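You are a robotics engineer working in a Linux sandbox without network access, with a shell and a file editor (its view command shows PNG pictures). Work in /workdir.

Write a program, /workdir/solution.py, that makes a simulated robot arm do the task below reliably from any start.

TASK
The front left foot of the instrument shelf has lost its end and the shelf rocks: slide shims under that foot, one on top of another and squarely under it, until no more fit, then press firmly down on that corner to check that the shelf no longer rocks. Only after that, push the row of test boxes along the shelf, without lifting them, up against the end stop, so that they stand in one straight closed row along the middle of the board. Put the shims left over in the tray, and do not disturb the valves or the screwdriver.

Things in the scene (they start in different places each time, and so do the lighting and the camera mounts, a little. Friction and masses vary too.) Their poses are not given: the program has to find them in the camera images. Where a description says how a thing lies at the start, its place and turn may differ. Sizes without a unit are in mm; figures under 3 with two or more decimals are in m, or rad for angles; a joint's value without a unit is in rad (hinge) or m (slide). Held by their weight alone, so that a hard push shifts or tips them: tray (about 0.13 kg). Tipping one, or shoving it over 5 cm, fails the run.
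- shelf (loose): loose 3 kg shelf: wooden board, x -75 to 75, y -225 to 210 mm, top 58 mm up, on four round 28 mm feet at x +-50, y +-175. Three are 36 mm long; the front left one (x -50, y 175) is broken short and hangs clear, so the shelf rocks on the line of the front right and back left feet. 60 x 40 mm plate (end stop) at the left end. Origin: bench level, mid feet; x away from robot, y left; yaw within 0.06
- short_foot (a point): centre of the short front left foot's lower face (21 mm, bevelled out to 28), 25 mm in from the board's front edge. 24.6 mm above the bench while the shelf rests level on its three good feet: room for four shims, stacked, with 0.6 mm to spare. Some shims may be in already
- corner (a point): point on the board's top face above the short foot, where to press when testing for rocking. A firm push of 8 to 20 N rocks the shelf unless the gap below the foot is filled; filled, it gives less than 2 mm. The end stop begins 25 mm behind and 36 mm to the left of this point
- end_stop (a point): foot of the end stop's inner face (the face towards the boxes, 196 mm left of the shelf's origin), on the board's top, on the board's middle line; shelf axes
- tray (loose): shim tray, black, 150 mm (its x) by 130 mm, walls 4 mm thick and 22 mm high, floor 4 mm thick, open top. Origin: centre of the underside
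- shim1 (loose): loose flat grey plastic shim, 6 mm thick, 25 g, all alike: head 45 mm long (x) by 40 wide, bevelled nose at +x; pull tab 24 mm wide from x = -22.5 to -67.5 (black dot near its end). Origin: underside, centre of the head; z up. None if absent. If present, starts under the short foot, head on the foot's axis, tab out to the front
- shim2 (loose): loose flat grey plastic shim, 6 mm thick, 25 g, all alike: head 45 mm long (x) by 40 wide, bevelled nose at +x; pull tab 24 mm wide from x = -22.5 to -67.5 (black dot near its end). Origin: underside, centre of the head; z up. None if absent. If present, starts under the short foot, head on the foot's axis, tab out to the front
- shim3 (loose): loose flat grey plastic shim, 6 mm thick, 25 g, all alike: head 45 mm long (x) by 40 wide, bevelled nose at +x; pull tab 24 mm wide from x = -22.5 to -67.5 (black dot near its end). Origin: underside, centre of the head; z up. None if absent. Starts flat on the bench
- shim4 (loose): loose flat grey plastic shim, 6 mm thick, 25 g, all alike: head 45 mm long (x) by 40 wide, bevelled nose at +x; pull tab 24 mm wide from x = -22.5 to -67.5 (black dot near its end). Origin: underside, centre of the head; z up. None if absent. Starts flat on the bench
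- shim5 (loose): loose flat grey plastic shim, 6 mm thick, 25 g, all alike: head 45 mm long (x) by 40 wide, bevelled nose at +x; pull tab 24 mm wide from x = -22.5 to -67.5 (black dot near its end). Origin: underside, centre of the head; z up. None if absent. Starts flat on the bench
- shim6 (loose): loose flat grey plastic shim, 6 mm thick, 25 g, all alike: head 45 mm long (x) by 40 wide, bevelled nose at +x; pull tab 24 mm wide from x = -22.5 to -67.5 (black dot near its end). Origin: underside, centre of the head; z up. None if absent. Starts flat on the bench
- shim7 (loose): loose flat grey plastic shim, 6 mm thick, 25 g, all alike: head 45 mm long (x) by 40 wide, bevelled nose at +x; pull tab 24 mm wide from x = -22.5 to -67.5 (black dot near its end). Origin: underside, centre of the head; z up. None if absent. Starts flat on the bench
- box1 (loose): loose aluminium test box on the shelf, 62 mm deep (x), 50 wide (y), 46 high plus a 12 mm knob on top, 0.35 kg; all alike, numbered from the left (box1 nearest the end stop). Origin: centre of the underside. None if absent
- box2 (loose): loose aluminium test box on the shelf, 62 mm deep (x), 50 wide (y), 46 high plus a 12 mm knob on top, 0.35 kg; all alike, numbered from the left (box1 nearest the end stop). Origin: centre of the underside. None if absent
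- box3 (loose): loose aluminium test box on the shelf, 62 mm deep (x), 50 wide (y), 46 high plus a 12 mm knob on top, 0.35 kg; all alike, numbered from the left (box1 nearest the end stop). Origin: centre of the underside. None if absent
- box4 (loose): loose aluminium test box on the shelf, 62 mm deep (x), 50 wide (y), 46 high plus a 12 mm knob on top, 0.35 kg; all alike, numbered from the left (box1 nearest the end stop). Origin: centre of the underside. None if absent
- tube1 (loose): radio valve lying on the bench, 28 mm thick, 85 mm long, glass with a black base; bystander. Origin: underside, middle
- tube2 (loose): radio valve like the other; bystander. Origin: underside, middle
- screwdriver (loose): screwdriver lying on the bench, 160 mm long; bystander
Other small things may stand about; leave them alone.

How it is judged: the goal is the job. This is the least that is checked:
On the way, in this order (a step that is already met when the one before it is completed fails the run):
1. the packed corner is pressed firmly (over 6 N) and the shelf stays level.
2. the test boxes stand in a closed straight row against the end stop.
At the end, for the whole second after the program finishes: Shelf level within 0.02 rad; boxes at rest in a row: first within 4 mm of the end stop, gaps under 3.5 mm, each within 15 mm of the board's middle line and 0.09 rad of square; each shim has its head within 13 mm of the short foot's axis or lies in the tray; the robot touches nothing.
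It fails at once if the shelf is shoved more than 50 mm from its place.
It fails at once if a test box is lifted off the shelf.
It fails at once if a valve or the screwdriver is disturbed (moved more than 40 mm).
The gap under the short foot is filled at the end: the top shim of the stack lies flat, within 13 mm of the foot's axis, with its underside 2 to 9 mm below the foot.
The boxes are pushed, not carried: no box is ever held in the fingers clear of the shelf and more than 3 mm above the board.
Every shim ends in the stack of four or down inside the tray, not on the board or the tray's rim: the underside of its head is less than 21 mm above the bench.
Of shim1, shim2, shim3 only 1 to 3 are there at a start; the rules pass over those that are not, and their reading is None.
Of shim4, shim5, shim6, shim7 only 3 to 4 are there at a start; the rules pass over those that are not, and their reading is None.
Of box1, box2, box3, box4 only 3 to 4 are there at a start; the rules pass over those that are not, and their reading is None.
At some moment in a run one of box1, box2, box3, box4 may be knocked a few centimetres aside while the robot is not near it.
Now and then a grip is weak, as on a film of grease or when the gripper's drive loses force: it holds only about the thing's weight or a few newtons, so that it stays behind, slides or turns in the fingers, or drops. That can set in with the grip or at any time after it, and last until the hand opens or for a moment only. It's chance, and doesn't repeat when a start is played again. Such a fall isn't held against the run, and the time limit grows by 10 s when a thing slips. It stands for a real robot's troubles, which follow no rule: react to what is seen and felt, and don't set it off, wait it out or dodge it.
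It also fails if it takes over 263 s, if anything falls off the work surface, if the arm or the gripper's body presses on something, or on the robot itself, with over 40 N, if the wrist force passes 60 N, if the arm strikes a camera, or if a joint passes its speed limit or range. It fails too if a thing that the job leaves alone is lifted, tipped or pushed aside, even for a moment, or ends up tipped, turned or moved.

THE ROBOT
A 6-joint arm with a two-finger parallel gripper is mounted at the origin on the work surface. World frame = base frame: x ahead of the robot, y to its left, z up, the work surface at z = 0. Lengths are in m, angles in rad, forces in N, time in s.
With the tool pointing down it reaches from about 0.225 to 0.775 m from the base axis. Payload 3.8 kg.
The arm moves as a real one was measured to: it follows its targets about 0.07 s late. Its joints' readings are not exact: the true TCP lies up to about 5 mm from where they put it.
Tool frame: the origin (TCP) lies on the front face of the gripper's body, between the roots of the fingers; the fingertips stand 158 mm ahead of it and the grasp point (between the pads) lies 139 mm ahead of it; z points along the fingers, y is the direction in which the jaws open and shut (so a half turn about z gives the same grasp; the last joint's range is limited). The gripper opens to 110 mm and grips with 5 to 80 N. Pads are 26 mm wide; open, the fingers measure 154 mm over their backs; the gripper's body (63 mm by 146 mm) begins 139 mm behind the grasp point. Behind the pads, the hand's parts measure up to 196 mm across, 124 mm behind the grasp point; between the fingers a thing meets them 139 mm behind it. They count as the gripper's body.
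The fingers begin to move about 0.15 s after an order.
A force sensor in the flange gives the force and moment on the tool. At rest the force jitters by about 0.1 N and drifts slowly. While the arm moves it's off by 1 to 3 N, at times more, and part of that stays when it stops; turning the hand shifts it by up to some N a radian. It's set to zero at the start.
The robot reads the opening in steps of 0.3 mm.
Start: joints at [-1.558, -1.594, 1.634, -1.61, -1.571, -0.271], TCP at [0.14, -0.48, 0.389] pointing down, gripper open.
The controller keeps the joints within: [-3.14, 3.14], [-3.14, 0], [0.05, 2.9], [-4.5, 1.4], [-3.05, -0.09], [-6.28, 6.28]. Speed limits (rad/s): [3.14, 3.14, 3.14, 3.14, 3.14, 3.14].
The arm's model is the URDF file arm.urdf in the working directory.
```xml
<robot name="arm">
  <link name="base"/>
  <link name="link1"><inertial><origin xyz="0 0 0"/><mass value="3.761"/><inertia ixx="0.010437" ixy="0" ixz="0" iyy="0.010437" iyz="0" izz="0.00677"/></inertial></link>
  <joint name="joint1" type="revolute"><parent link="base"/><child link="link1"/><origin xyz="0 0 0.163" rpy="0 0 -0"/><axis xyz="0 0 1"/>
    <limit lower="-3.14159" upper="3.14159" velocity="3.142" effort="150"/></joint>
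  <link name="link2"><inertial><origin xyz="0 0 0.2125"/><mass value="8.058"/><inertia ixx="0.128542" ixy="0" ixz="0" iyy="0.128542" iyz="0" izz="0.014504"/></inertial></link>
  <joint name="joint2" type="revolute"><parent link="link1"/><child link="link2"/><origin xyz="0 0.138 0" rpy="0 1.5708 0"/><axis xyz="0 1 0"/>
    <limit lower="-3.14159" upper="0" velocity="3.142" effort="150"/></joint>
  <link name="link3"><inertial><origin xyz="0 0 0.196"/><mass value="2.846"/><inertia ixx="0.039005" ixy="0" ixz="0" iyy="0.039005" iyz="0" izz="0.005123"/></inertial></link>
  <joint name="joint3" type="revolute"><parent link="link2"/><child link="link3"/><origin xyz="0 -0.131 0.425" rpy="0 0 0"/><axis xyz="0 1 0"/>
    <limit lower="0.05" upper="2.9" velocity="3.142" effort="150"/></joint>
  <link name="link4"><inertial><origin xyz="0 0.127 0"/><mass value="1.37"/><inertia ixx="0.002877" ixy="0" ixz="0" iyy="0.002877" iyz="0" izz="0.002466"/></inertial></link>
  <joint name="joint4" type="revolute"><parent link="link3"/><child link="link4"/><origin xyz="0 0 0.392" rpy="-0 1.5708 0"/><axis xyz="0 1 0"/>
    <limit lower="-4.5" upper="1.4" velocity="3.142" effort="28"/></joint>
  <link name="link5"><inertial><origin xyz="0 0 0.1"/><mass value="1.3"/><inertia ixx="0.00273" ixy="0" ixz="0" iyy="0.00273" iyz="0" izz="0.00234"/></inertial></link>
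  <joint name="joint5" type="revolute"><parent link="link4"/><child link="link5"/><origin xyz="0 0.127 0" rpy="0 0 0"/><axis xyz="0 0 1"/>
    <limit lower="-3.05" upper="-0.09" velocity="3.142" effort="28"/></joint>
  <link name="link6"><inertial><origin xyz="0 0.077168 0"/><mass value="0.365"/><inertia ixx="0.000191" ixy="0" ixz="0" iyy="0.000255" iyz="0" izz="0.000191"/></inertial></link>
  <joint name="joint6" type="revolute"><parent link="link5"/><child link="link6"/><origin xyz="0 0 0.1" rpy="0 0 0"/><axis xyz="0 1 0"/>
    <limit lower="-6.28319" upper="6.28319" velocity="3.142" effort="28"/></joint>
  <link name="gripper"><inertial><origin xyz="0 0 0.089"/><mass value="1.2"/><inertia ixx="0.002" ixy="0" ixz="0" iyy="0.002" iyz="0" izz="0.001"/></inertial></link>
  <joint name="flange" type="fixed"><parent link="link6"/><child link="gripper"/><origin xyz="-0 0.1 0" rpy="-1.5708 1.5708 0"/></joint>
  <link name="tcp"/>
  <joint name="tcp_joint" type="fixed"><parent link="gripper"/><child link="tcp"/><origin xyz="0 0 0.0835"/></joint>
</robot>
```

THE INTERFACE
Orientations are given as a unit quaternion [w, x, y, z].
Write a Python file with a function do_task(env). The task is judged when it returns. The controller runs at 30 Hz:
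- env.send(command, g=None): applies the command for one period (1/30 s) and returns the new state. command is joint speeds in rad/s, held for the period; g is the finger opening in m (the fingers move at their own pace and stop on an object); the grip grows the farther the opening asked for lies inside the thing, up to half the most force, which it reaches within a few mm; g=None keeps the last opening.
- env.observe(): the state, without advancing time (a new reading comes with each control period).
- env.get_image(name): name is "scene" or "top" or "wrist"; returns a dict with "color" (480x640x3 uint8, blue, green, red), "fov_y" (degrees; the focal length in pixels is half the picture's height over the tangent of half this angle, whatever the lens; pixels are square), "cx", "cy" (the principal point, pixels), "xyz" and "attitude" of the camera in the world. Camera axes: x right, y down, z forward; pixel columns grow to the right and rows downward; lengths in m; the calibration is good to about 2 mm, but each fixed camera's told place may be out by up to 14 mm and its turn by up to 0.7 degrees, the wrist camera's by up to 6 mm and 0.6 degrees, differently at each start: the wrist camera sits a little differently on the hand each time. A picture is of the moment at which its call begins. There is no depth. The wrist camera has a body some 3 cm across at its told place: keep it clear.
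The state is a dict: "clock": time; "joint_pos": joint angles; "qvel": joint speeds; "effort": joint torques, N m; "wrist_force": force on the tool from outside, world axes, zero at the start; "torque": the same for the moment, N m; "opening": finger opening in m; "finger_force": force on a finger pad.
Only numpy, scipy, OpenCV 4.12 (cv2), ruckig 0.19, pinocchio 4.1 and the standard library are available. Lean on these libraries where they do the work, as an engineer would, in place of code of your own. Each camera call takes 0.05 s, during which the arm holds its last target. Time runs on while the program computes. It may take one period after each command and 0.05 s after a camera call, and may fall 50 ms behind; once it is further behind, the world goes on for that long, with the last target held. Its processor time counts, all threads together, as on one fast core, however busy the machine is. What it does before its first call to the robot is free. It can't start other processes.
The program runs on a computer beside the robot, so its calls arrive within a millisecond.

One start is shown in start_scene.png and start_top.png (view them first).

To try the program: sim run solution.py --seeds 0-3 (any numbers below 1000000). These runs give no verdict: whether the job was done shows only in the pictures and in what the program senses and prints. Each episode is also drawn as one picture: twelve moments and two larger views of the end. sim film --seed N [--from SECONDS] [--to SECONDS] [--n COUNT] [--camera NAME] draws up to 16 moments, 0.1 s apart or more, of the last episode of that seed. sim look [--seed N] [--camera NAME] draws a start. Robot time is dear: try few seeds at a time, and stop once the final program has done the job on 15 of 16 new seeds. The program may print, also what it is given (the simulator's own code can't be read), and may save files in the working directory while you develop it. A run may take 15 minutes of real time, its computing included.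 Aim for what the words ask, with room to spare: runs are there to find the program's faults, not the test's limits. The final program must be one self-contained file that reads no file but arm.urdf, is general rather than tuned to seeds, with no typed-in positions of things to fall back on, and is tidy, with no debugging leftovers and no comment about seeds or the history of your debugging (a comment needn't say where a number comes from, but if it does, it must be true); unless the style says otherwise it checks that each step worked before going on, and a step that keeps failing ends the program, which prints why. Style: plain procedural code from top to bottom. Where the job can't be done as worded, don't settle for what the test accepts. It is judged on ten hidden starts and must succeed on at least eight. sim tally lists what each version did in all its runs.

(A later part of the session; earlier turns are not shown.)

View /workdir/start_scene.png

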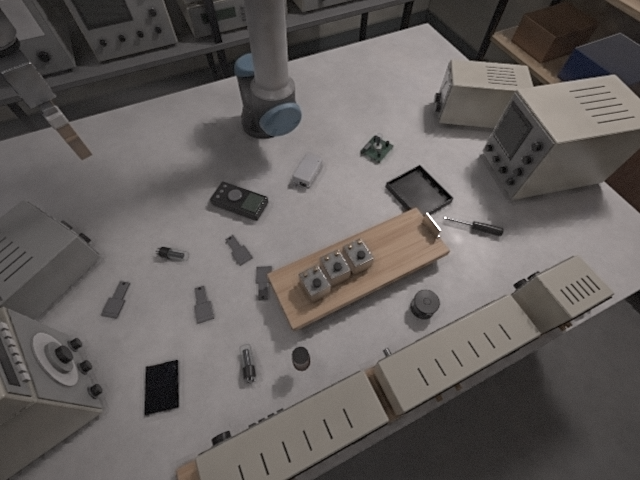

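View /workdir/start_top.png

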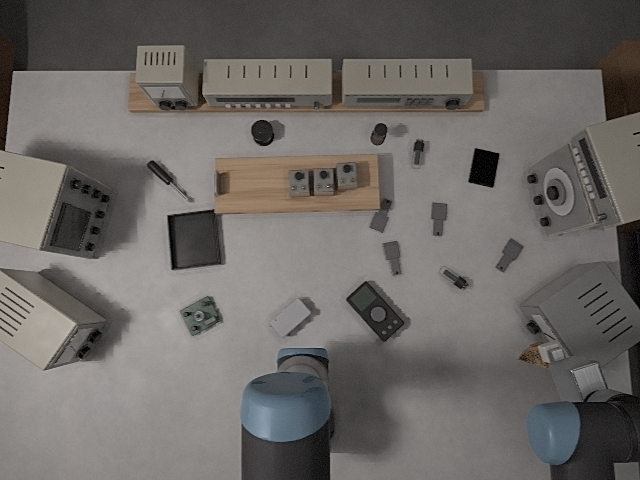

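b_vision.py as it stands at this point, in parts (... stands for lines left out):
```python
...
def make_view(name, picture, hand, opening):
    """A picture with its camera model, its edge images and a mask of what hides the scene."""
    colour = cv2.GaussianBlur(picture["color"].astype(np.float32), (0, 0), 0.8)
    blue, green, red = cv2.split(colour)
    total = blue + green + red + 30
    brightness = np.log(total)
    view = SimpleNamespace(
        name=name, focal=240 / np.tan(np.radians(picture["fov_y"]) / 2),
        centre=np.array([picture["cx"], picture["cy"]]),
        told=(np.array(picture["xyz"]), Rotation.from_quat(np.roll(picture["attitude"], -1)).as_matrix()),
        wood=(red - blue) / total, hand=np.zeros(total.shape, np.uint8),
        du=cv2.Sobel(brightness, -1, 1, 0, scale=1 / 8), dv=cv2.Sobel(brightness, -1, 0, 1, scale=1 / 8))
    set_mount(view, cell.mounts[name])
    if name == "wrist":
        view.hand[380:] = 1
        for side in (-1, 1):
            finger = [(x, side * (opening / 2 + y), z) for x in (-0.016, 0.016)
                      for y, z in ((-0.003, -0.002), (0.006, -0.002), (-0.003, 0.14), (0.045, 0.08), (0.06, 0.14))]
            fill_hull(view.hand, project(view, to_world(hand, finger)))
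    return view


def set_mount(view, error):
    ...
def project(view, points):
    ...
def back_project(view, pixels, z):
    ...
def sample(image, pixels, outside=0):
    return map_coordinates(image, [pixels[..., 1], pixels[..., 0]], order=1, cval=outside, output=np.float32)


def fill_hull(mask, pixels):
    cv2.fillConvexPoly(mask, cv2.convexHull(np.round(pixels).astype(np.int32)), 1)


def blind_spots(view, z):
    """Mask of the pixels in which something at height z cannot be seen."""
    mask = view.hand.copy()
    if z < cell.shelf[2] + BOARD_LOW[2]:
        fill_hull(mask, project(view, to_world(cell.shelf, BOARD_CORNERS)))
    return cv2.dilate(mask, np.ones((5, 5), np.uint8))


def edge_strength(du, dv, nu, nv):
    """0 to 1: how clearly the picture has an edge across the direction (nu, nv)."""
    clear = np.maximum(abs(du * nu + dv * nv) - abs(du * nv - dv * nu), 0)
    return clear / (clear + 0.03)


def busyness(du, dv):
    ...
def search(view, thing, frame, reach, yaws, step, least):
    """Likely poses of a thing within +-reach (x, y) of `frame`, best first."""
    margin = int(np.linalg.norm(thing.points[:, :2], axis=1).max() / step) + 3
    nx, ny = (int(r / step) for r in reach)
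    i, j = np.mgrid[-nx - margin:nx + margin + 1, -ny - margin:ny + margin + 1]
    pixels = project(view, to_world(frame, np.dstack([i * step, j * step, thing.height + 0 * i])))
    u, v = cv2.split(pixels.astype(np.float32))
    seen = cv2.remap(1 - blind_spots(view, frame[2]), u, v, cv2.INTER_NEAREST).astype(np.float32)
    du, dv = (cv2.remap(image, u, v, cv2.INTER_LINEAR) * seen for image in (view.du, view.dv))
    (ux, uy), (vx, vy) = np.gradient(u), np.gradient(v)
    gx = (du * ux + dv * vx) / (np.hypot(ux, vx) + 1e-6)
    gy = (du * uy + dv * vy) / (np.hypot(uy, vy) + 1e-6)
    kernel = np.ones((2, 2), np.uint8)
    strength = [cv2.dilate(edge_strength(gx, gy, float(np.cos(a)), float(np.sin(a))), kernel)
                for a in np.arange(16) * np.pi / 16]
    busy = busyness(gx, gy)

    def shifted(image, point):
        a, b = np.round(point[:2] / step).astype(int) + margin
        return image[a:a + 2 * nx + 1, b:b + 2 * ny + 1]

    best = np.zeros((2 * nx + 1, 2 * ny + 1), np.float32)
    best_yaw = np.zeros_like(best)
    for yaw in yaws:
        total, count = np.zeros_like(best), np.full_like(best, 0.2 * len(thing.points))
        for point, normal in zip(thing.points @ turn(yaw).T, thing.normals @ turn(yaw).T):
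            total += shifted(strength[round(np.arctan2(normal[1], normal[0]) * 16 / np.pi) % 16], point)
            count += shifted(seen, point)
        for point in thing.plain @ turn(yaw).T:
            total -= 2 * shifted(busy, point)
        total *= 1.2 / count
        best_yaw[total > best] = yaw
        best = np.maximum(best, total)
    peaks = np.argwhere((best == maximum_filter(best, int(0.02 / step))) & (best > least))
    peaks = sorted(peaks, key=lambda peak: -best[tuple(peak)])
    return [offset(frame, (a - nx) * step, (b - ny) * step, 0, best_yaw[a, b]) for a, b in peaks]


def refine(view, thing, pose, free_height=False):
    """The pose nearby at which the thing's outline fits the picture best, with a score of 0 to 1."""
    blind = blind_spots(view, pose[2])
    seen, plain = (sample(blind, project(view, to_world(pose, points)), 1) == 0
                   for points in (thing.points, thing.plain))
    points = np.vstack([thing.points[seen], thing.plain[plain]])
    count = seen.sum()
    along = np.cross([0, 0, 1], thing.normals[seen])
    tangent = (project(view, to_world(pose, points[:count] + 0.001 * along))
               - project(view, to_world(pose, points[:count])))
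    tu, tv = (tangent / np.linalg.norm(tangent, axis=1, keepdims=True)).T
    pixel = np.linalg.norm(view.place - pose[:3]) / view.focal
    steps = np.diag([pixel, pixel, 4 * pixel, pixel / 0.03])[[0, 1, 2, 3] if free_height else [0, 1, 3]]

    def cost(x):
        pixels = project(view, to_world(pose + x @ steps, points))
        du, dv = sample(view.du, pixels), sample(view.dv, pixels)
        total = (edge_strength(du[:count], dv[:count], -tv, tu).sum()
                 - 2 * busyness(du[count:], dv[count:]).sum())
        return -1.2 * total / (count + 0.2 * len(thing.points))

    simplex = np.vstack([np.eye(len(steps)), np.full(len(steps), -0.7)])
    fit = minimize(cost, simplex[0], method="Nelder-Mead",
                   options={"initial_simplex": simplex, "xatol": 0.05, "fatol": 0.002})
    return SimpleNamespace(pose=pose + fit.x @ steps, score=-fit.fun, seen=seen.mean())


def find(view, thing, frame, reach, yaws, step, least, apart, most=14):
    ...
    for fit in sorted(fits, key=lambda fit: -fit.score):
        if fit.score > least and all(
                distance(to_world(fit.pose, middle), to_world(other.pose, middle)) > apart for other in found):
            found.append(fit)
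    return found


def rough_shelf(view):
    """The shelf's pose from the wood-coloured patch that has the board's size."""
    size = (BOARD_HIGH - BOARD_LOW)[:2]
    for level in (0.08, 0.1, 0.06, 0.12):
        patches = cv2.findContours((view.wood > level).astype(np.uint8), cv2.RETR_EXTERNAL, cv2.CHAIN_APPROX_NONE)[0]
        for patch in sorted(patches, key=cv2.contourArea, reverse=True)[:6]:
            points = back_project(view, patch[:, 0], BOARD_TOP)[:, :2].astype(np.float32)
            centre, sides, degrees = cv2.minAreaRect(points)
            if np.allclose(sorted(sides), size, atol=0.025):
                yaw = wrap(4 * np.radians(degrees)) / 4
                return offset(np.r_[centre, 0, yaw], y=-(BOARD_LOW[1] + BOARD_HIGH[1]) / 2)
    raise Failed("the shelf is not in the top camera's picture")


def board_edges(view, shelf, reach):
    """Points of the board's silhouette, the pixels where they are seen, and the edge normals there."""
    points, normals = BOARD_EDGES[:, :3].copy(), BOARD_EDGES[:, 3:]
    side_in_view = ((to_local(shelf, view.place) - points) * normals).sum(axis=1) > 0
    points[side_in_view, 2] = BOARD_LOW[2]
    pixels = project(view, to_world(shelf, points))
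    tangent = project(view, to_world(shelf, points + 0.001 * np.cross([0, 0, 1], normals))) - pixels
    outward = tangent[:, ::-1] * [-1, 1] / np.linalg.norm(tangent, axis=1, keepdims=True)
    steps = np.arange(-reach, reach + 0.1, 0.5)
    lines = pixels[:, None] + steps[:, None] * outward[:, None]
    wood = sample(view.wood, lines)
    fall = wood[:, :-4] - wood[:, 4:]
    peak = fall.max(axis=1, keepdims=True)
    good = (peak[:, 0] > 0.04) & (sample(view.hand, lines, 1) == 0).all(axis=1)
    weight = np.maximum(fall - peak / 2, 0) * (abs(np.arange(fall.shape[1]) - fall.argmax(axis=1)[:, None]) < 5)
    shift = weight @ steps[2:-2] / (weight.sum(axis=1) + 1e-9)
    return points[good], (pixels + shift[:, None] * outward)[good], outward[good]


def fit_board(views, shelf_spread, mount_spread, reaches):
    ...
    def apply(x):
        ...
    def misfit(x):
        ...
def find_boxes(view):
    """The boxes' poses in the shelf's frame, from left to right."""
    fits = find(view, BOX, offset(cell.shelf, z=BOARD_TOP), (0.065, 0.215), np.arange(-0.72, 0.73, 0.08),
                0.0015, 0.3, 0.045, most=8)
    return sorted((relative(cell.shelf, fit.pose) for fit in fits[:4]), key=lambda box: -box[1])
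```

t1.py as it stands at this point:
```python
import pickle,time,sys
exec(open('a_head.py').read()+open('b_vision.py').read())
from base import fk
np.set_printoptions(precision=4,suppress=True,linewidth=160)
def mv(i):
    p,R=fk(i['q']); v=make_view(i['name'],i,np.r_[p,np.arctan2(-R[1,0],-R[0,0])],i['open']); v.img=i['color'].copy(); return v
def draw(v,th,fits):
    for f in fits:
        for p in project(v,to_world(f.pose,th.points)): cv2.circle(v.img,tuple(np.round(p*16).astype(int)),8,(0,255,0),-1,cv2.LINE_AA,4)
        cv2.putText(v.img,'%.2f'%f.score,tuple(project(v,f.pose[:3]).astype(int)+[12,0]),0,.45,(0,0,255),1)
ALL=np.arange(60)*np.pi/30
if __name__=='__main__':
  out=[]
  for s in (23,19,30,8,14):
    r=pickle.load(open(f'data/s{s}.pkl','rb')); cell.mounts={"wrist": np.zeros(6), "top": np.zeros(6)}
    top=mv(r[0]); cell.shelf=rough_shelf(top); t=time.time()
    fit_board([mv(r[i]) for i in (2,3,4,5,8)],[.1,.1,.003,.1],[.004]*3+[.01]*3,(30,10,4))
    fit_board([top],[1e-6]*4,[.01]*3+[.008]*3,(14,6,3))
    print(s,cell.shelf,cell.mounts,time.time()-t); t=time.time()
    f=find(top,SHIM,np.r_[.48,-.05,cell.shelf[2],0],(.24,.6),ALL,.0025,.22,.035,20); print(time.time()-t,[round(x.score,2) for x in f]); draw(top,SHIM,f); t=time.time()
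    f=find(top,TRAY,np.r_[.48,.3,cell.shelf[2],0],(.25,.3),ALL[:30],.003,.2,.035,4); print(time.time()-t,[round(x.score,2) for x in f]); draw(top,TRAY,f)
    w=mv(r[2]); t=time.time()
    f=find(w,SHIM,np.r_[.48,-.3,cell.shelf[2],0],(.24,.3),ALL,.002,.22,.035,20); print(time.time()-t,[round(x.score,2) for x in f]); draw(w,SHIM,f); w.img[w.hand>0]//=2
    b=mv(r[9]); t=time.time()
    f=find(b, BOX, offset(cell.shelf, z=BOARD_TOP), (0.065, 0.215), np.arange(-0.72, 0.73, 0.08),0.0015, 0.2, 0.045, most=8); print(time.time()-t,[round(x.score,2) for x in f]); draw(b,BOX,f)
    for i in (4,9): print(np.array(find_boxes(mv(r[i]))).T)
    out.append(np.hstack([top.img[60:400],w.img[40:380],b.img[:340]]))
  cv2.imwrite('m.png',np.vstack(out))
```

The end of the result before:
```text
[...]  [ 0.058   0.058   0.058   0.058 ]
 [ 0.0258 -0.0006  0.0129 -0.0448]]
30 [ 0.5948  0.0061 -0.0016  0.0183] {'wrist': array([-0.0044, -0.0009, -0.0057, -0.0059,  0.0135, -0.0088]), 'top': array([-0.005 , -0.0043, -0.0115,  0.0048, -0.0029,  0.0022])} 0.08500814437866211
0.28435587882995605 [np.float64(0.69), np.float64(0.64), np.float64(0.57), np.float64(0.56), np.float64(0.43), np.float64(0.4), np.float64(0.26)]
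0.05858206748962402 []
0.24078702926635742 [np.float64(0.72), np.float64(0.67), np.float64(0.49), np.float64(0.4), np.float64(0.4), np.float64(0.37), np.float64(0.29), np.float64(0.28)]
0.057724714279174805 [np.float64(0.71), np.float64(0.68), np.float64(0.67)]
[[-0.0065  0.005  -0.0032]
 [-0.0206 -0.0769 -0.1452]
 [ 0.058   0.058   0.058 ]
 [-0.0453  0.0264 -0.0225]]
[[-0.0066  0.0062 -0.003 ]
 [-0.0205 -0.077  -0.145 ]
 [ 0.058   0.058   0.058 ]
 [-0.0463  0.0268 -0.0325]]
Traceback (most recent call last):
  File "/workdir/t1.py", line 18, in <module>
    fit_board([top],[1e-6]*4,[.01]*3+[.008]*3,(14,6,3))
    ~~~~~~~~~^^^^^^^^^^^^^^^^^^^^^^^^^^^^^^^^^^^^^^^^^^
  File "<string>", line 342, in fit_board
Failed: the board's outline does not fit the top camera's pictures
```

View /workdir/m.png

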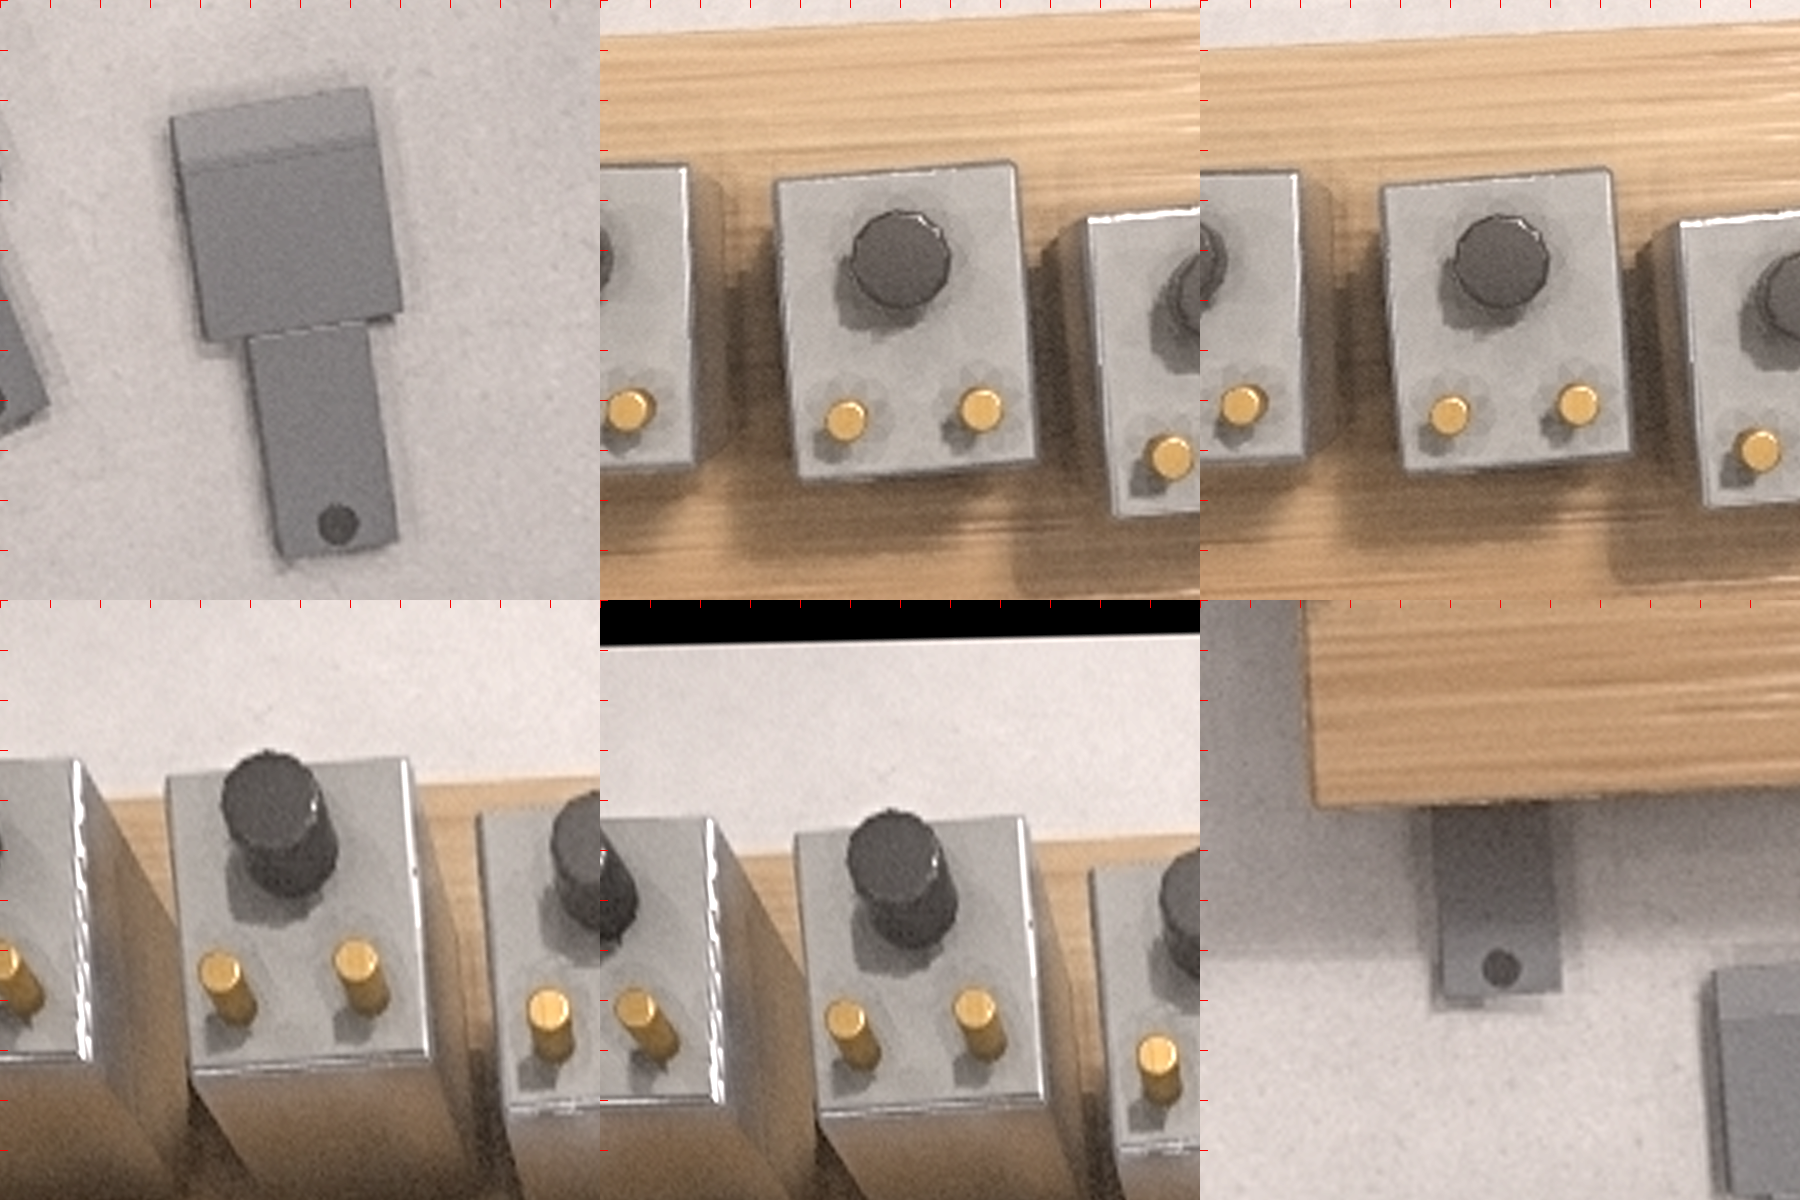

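```bash
cd /workdir; cat > t2.py <<'EOF'
from t1 import *
out=[]
for s in (23,30,8):
    r=pickle.load(open(f'data/s{s}.pkl','rb')); cell.mounts={"wrist": np.zeros(6), "top": np.zeros(6)}
    top=mv(r[0]); cell.shelf=rough_shelf(top); print(cell.shelf)
    fit_board([mv(r[i]) for i in (2,3,4,5,8)],[.1,.1,.003,.1],[.004]*3+[.01]*3,(30,10,4)); print(cell.shelf)
    P,uv,n=board_edges(top,cell.shelf,14)
    im=cv2.resize(top.img,None,fx=4,fy=4); w=cv2.cvtColor(cv2.resize(cv2.convertScaleAbs(top.wood,alpha=1200),None,fx=4,fy=4),cv2.COLOR_GRAY2BGR)
    for a,b in zip(uv,project(top,to_world(cell.shelf,P))):
        cv2.circle(im,tuple((a*4+1.5).astype(int)),2,(0,255,0),-1);cv2.circle(im,tuple((b*4+1.5).astype(int)),2,(0,0,255),-1)
    out.append(np.hstack([im[640:1120,700:1600],w[640:1120,700:1600]]))
cv2.imwrite('m.png',np.vstack(out))
EOF
python3 t2.py
```

View /workdir/m.png

```text
[ 0.5374  0.0441  0.     -0.0604]
[ 0.537   0.0592  0.0009 -0.0388]
[ 0.5799 -0.003   0.      0.0189]
[ 0.5948  0.0061 -0.0016  0.0183]
[0.5333 0.0211 0.     0.0275]
[ 0.53    0.0329 -0.0009  0.0417]
```

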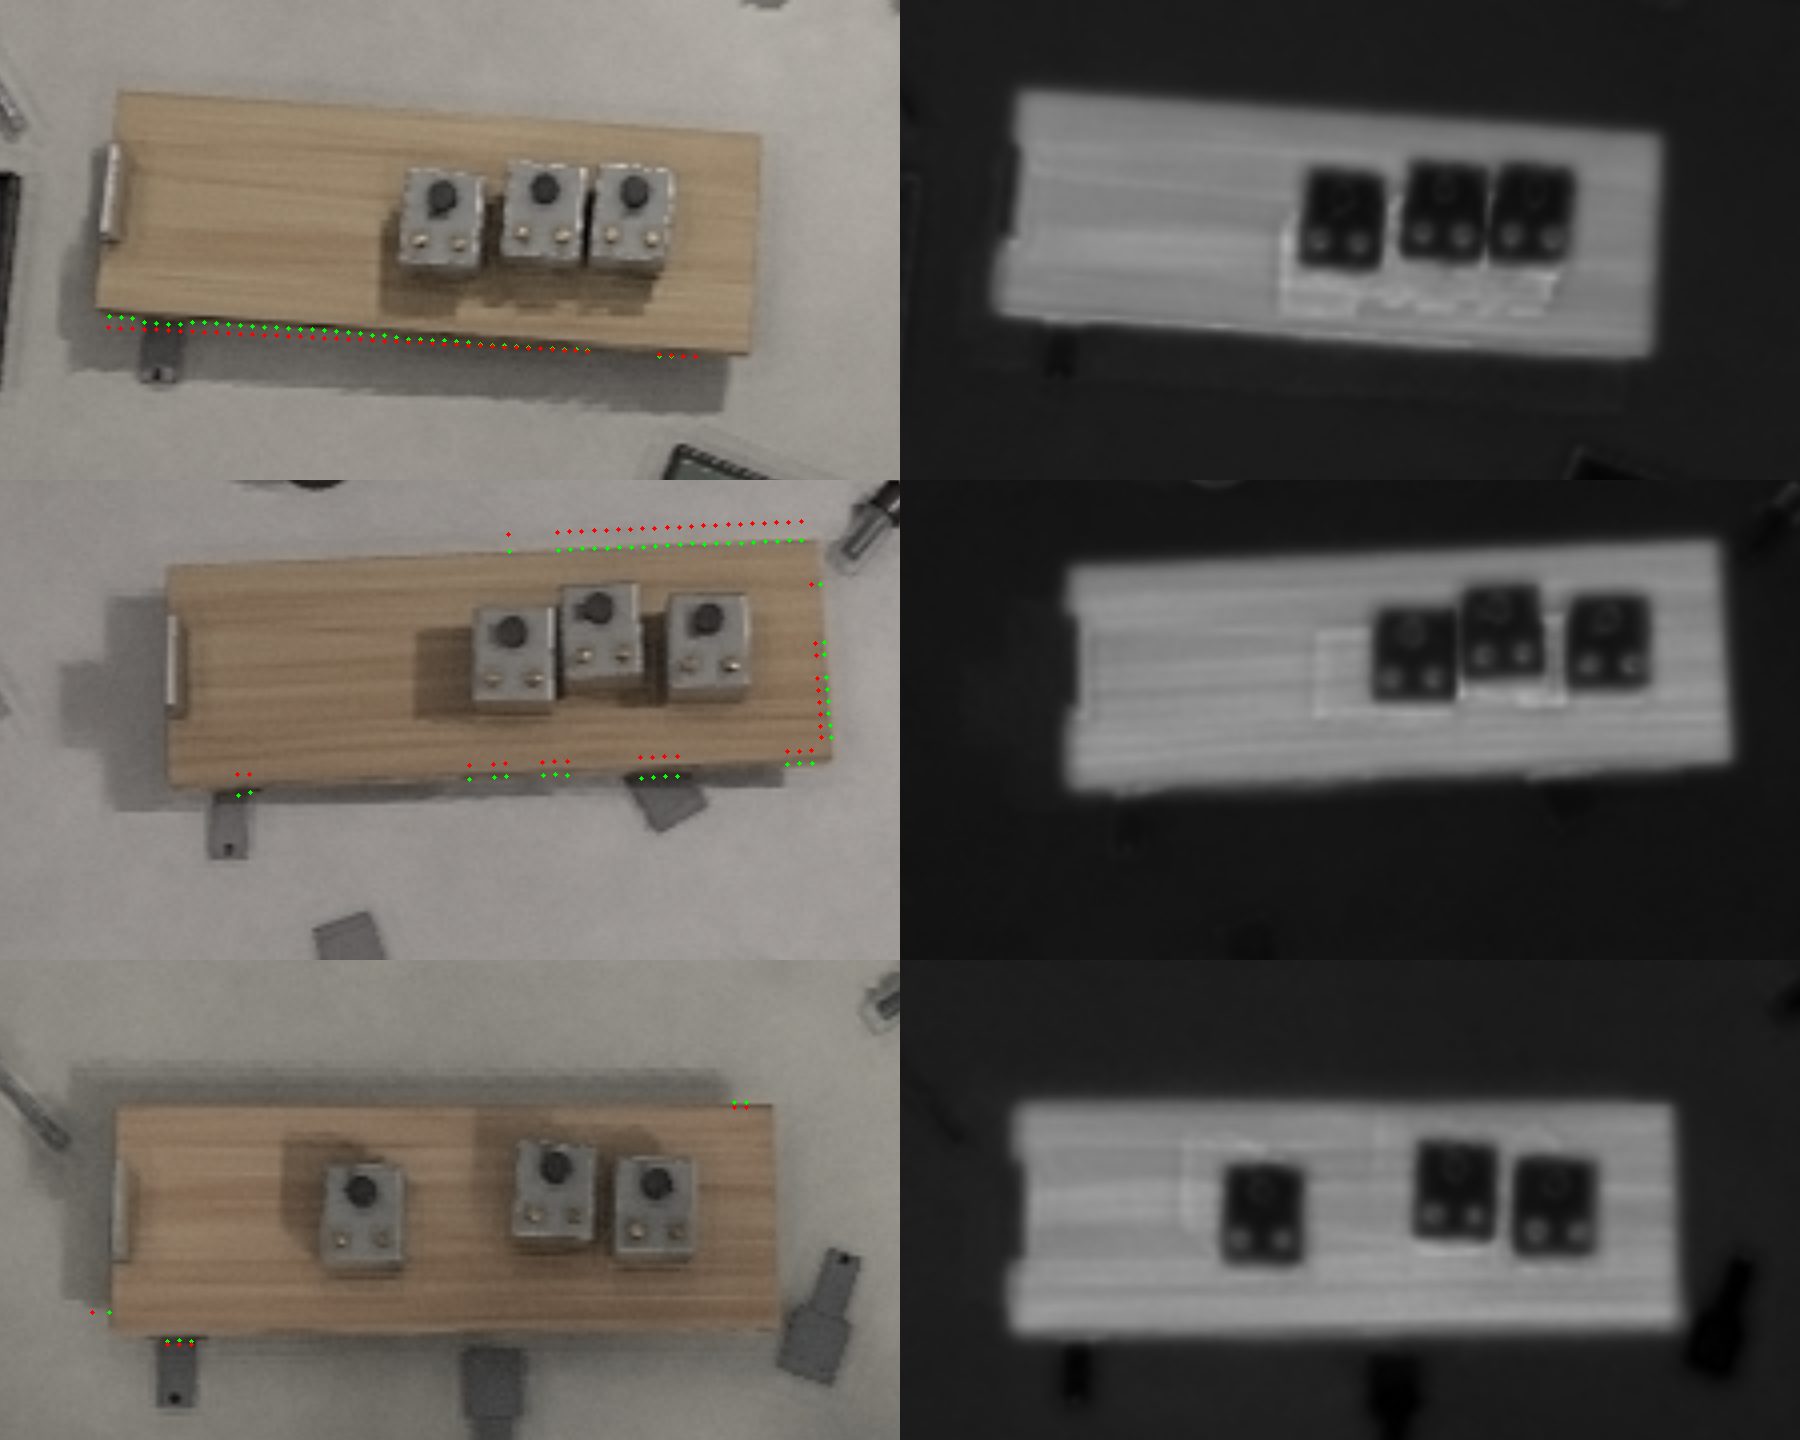

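```bash
cd /workdir; sed -i 's/peak\[:, 0\] > 0.04/peak[:, 0] > 0.02/; s/for level in (0.08, 0.1, 0.06, 0.12):/for level in np.median(view.wood) + np.array([0.05, 0.035, 0.07]):/' b_vision.py; sed -i 's/round(x.score,2)/round(float(x.score),2)/g' t1.py; OMP_NUM_THREADS=1 python3 t1.py | grep -v '^ *\['
```

View /workdir/m.png

```text
23 [ 0.5371  0.0591  0.0008 -0.0388] {'wrist': array([-0.0046,  0.0009,  0.002 ,  0.0063,  0.0068, -0.014 ]), 'top': array([-0.0053,  0.0003,  0.0079, -0.0004, -0.0075, -0.0196])} 0.09224367141723633
0.29634571075439453 [0.67, 0.61, 0.43, 0.42, 0.4, 0.38, 0.31, 0.3, 0.24]
0.06207776069641113 [0.82]
0.260164737701416 [0.67, 0.64, 0.49, 0.47, 0.44, 0.43, 0.42, 0.37, 0.33]
0.060771942138671875 [0.67, 0.62, 0.61]
19 [ 0.5382  0.1322 -0.0014 -0.0452] {'wrist': array([-0.0016,  0.0011, -0.0025, -0.0033,  0.0115, -0.0172]), 'top': array([ 0.0057,  0.0063, -0.0076, -0.0047,  0.0046,  0.0011])} 0.08969235420227051
0.2840538024902344 [0.71, 0.7, 0.65, 0.59, 0.48, 0.42, 0.39, 0.36, 0.34, 0.32, 0.32, 0.27]
0.0632171630859375 [0.81]
0.2500128746032715 [0.73, 0.66, 0.65, 0.47, 0.39, 0.39, 0.39, 0.35, 0.34, 0.28]
0.06255030632019043 [0.67, 0.66, 0.62, 0.58, 0.45, 0.39]
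30 [ 0.5947  0.0065 -0.0014  0.0179] {'wrist': array([-0.0037, -0.0015, -0.0055, -0.0077,  0.0121, -0.0087]), 'top': array([-0.0043, -0.0018, -0.0124,  0.0064, -0.0036, -0.0016])} 0.08694791793823242
0.2916388511657715 [0.69, 0.64, 0.57, 0.56, 0.4, 0.4, 0.35]
0.059665679931640625 []
0.2506537437438965 [0.72, 0.67, 0.49, 0.41, 0.4, 0.37, 0.31, 0.31]
0.06119251251220703 [0.71, 0.68, 0.65]
8 [ 0.5299  0.0336 -0.0006  0.041 ] {'wrist': array([ 0.0003,  0.0004, -0.0011,  0.0011,  0.0006, -0.0169]), 'top': array([-0.0127,  0.0032,  0.0051, -0.0019,  0.0002, -0.0106])} 0.07891488075256348
0.2757103443145752 [0.72, 0.67, 0.67, 0.61, 0.6, 0.59, 0.42, 0.4, 0.39, 0.39, 0.33, 0.33, 0.32, 0.25, 0.23]
0.06223797798156738 [0.82]
0.25185441970825195 [0.7, 0.69, 0.63, 0.62, 0.57, 0.47, 0.46, 0.38, 0.36, 0.34, 0.31]
0.06150650978088379 [0.63, 0.62, 0.52]
14 [ 0.5968 -0.0401 -0.0008  0.0505] {'wrist': array([-0.007 , -0.0004, -0.0017, -0.0005,  0.0157, -0.0084]), 'top': array([ 0.0058, -0.001 ,  0.0015, -0.0003,  0.0023,  0.0037])} 0.09131193161010742
0.2894556522369385 [0.66, 0.62, 0.6, 0.59, 0.44, 0.41, 0.36, 0.32, 0.31, 0.31, 0.3, 0.27]
0.06825375556945801 [0.84]
0.24606585502624512 [0.61, 0.59, 0.56, 0.47, 0.42]
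0.06073403358459473 [0.68, 0.64, 0.63, 0.57]
```

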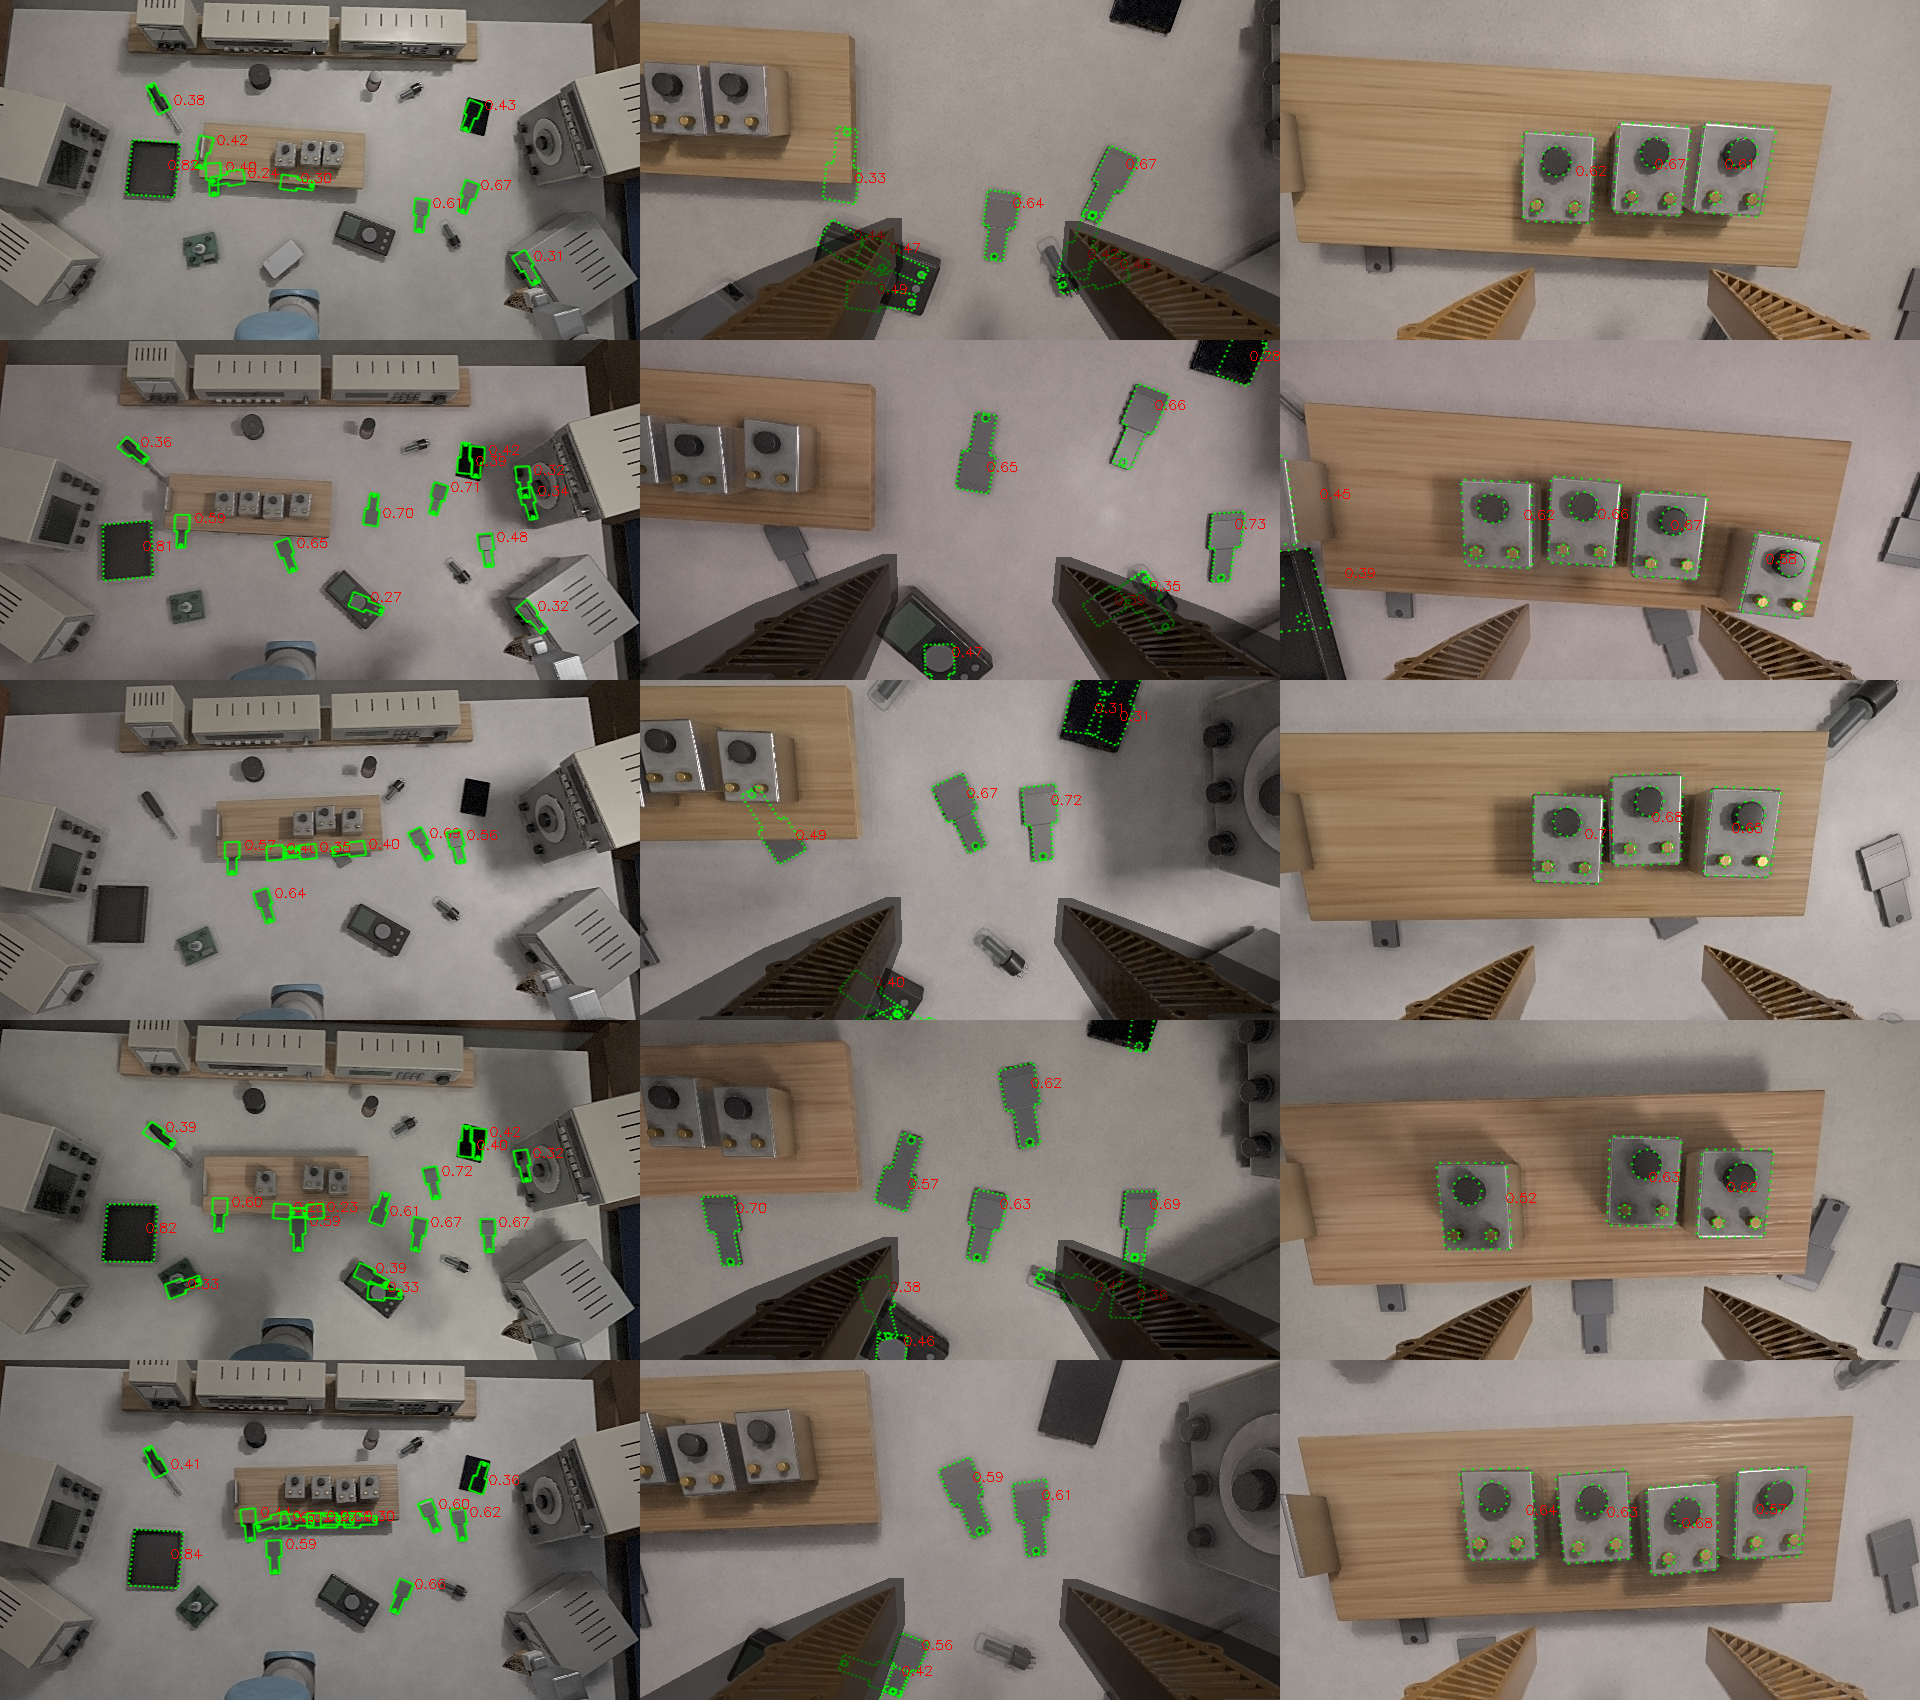

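```bash
cd /workdir; python3 - <<'EOF'
s=open('b_vision.py').read()
a=s.index('def blind_spots'); b=s.index('def edge_strength')
s=s[:a]+'''def behind_board(view, z):
    """Mask of the pixels in which the board hides something at height z."""
    mask = np.zeros_like(view.hand)
    if z < cell.shelf[2] + BOARD_LOW[2]:
        fill_hull(mask, project(view, to_world(cell.shelf, BOARD_CORNERS)))
    return cv2.dilate(mask, np.ones((7, 7), np.uint8))


'''+s[b:]
s=s.replace('''(-0.003, 0.14), (0.045, 0.08), (0.06, 0.14))]
            fill_hull(view.hand, project(view, to_world(hand, finger)))
''','''(-0.003, 0.14), (0.045, 0.08), (0.06, 0.14))]
            fill_hull(view.hand, project(view, to_world(hand, finger)))
        view.du[view.hand > 0] = view.dv[view.hand > 0] = 0
''')
s=s.replace("seen = cv2.remap(1 - blind_spots(view, frame[2]), u, v, cv2.INTER_NEAREST).astype(np.float32)","seen = 1 - cv2.remap(behind_board(view, frame[2]), u, v, cv2.INTER_NEAREST).astype(np.float32)")
a=s.index('def refine'); b=s.index('def rough_shelf')
s=s[:a]+'''def refine(view, thing, pose, free_height=False, hidden=None):
    """The pose nearby at which the thing's outline fits the picture best.

    Also gives a score of 0 to 1, and the share of the unhidden outline that lies on an edge."""
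    hidden = behind_board(view, pose[2]) if hidden is None else hidden
    seen, plain = (sample(hidden, project(view, to_world(pose, points))) == 0
                   for points in (thing.points, thing.plain))
    points = np.vstack([thing.points[seen], thing.plain[plain]])
    count = seen.sum()
    along = np.cross([0, 0, 1], thing.normals[seen])
    tangent = (project(view, to_world(pose, points[:count] + 0.001 * along))
               - project(view, to_world(pose, points[:count])))
    tu, tv = (tangent / np.linalg.norm(tangent, axis=1, keepdims=True)).T
    pixel = np.linalg.norm(view.place - pose[:3]) / view.focal
    steps = np.diag([pixel, pixel, 4 * pixel, pixel / 0.03])[[0, 1, 2, 3] if free_height else [0, 1, 3]]

    def evidence(x):
        pixels = project(view, to_world(pose + x @ steps, points))
        du, dv = sample(view.du, pixels), sample(view.dv, pixels)
        return edge_strength(du[:count], dv[:count], -tv, tu), busyness(du[count:], dv[count:])

    def cost(x):
        edges, busy = evidence(x)
        return -1.2 * (edges.sum() - 2 * busy.sum()) / (count + 0.2 * len(thing.points))

    simplex = np.vstack([np.eye(len(steps)), np.full(len(steps), -0.7)])
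    fit = minimize(cost, simplex[0], method="Nelder-Mead",
                   options={"initial_simplex": simplex, "xatol": 0.05, "fatol": 0.002})
    return SimpleNamespace(pose=pose + fit.x @ steps, score=-fit.fun, seen=seen.mean(),
                           support=(evidence(fit.x)[0] > 0.25).sum() / (count + 1))


def find(view, thing, frame, reach, yaws, step, score, support, most=16):
    """Fits of a thing in a region with at least this score and support, best first, each thing once."""
    fits = [refine(view, thing, pose) for pose in search(view, thing, frame, reach, yaws, step, 0.6 * score)[:most]]
    found = []
    for fit in sorted(fits, key=lambda fit: -fit.score):
        fit.middle = to_world(fit.pose, thing.points.mean(axis=0))
        if fit.score > score and fit.support > support and all(
                distance(fit.middle, other.middle) > 0.035 for other in found):
            found.append(fit)
    return found


'''+s[b:]
s=s.replace("0.0015, 0.3, 0.045, most=8)","0.0015, 0.35, 0.7)")
s=s.replace("""    busy = busyness(gx, gy)
""","""    busy = cv2.erode(busyness(gx, gy), kernel)
""")
open('b_vision.py','w').write(s)
t=open('t1.py').read()
t=t.replace(".22,.035,20",".25,0,30").replace("ALL[:30],.003,.2,.035,4","ALL[:30]/3-.5,.003,.2,0").replace("0.2, 0.045, most=8",".2,0").replace("round(float(x.score),2)","'%.2f/%.2f/%.1f'%(x.score,x.support,x.seen)").replace("'%.2f'%f.score","'%.0f/%.0f'%(f.score*100,f.support*100)").replace("(.25,.3)","(.25,.35)")
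open('t1.py','w').write(t)
EOF
OMP_NUM_THREADS=1 python3 t1.py | grep -v '^ *\['
```

```text
23 [ 0.5371  0.0591  0.0008 -0.0388] {'wrist': array([-0.0046,  0.0009,  0.002 ,  0.0063,  0.0068, -0.014 ]), 'top': array([-0.0053,  0.0003,  0.0079, -0.0004, -0.0075, -0.0196])} 0.10023832321166992
0.3209071159362793 ['0.67/0.95/1.0', '0.61/0.91/1.0', '0.41/0.83/0.4', '0.40/0.81/0.3', '0.39/0.73/1.0', '0.39/0.75/1.0', '0.38/0.64/1.0', '0.35/0.82/0.2', '0.34/0.62/1.0', '0.31/0.70/1.0', '0.29/0.70/1.0', '0.29/0.61/1.0', '0.28/0.71/1.0']
0.10658621788024902 ['0.82/0.98/1.0', '0.47/0.81/0.3', '0.47/0.81/0.5', '0.42/0.60/1.0', '0.41/0.72/1.0', '0.37/0.60/0.6', '0.23/0.80/0.1']
0.2851088047027588 ['0.67/0.93/1.0', '0.64/0.93/1.0', '0.33/0.79/0.2', '0.32/0.73/1.0', '0.29/0.67/0.6']
0.08673405647277832 ['0.65/0.92/1.0', '0.62/0.87/1.0', '0.61/0.87/1.0', '0.31/0.52/1.0', '0.25/0.46/1.0']
19 [ 0.5382  0.1322 -0.0014 -0.0452] {'wrist': array([-0.0016,  0.0011, -0.0025, -0.0033,  0.0115, -0.0172]), 'top': array([ 0.0057,  0.0063, -0.0076, -0.0047,  0.0046,  0.0011])} 0.08861064910888672
0.3088700771331787 ['0.71/0.96/1.0', '0.70/0.95/1.0', '0.64/0.94/0.9', '0.58/0.96/0.4', '0.48/0.79/1.0', '0.42/0.75/1.0', '0.39/0.71/1.0', '0.38/0.73/1.0', '0.37/0.73/1.0', '0.36/0.64/1.0', '0.35/0.75/0.3', '0.34/0.77/1.0', '0.33/0.75/1.0', '0.32/0.82/1.0', '0.32/0.61/1.0', '0.32/0.66/1.0', '0.32/0.73/1.0', '0.30/0.57/1.0', '0.27/0.57/1.0']
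0.09814953804016113 ['0.81/0.98/1.0', '0.41/0.74/1.0', '0.38/0.66/1.0', '0.37/0.71/0.3']
0.2736649513244629 ['0.73/0.98/1.0', '0.66/0.93/1.0', '0.65/0.96/1.0', '0.36/0.62/1.0', '0.29/0.59/1.0', '0.29/0.36/1.0', '0.29/0.45/1.0', '0.27/0.75/0.2']
0.08205032348632812 ['0.67/0.95/1.0', '0.66/0.95/1.0', '0.64/0.90/1.0', '0.62/0.89/1.0', '0.29/0.51/1.0', '0.23/0.30/1.0']
30 [ 0.5947  0.0065 -0.0014  0.0179] {'wrist': array([-0.0037, -0.0015, -0.0055, -0.0077,  0.0121, -0.0087]), 'top': array([-0.0043, -0.0018, -0.0124,  0.0064, -0.0036, -0.0016])} 0.08648467063903809
0.31045031547546387 ['0.69/0.95/1.0', '0.64/0.93/1.0', '0.57/0.96/0.4', '0.56/0.84/1.0', '0.47/0.77/1.0', '0.43/0.82/0.2', '0.41/0.75/1.0', '0.40/0.75/1.0', '0.38/0.71/1.0']
0.0954585075378418 ['0.83/0.98/1.0', '0.43/0.66/1.0', '0.37/0.74/0.4', '0.24/0.75/0.1']
0.2800266742706299 ['0.72/0.98/1.0', '0.67/0.95/1.0', '0.46/0.92/0.2', '0.35/0.52/0.5', '0.31/0.66/1.0', '0.30/0.64/1.0', '0.30/0.49/0.8', '0.27/0.52/1.0']
0.08141946792602539 ['0.71/0.97/1.0', '0.68/0.93/1.0', '0.65/0.95/1.0', '0.29/0.51/1.0', '0.23/0.39/1.0']
8 [ 0.5299  0.0336 -0.0006  0.041 ] {'wrist': array([ 0.0003,  0.0004, -0.0011,  0.0011,  0.0006, -0.0169]), 'top': array([-0.0127,  0.0032,  0.0051, -0.0019,  0.0002, -0.0106])} 0.08601069450378418
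0.31677746772766113 ['0.72/0.98/1.0', '0.67/0.96/1.0', '0.67/0.91/1.0', '0.62/0.96/0.4', '0.61/0.90/0.9', '0.59/0.89/1.0', '0.42/0.70/1.0', '0.41/0.73/1.0', '0.39/0.62/1.0', '0.39/0.73/1.0', '0.35/0.59/1.0', '0.33/0.62/1.0', '0.33/0.70/1.0', '0.32/0.68/1.0', '0.32/0.79/1.0', '0.32/0.61/1.0', '0.25/0.73/0.2']
0.09841370582580566 ['0.82/0.98/1.0', '0.42/0.92/0.2', '0.39/0.73/0.5', '0.38/0.74/1.0', '0.31/0.47/1.0', '0.29/0.64/1.0']
0.2806563377380371 ['0.70/0.98/0.8', '0.67/0.93/1.0', '0.63/0.93/1.0', '0.62/0.93/1.0', '0.57/0.88/1.0', '0.31/0.75/0.2', '0.31/0.73/1.0', '0.26/0.48/1.0']
0.08536624908447266 ['0.63/0.90/1.0', '0.62/0.90/1.0', '0.52/0.92/1.0', '0.22/0.39/1.0', '0.21/0.44/1.0', '0.20/0.36/1.0']
14 [ 0.5968 -0.0401 -0.0008  0.0505] {'wrist': array([-0.007 , -0.0004, -0.0017, -0.0005,  0.0157, -0.0084]), 'top': array([ 0.0058, -0.001 ,  0.0015, -0.0003,  0.0023,  0.0037])} 0.09182095527648926
0.31661009788513184 ['0.66/0.93/1.0', '0.62/0.88/1.0', '0.61/0.91/1.0', '0.59/0.84/1.0', '0.45/0.88/0.4', '0.43/0.75/1.0', '0.37/0.68/1.0', '0.36/0.68/1.0', '0.34/0.77/1.0', '0.34/0.64/1.0', '0.34/0.68/1.0', '0.30/0.80/0.2', '0.30/0.80/0.2', '0.30/0.75/0.2', '0.27/0.80/0.2']
0.09842562675476074 ['0.84/0.98/1.0', '0.46/0.93/0.3', '0.43/0.77/1.0']
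0.2801826000213623 ['0.61/0.95/1.0', '0.59/0.93/1.0', '0.53/0.75/1.0', '0.31/0.54/1.0', '0.31/0.48/1.0', '0.28/0.70/1.0', '0.28/0.83/0.4']
0.08573698997497559 ['0.68/0.93/1.0', '0.64/0.95/1.0', '0.63/0.89/1.0', '0.55/0.85/1.0', '0.25/0.43/1.0', '0.24/0.41/1.0']
```

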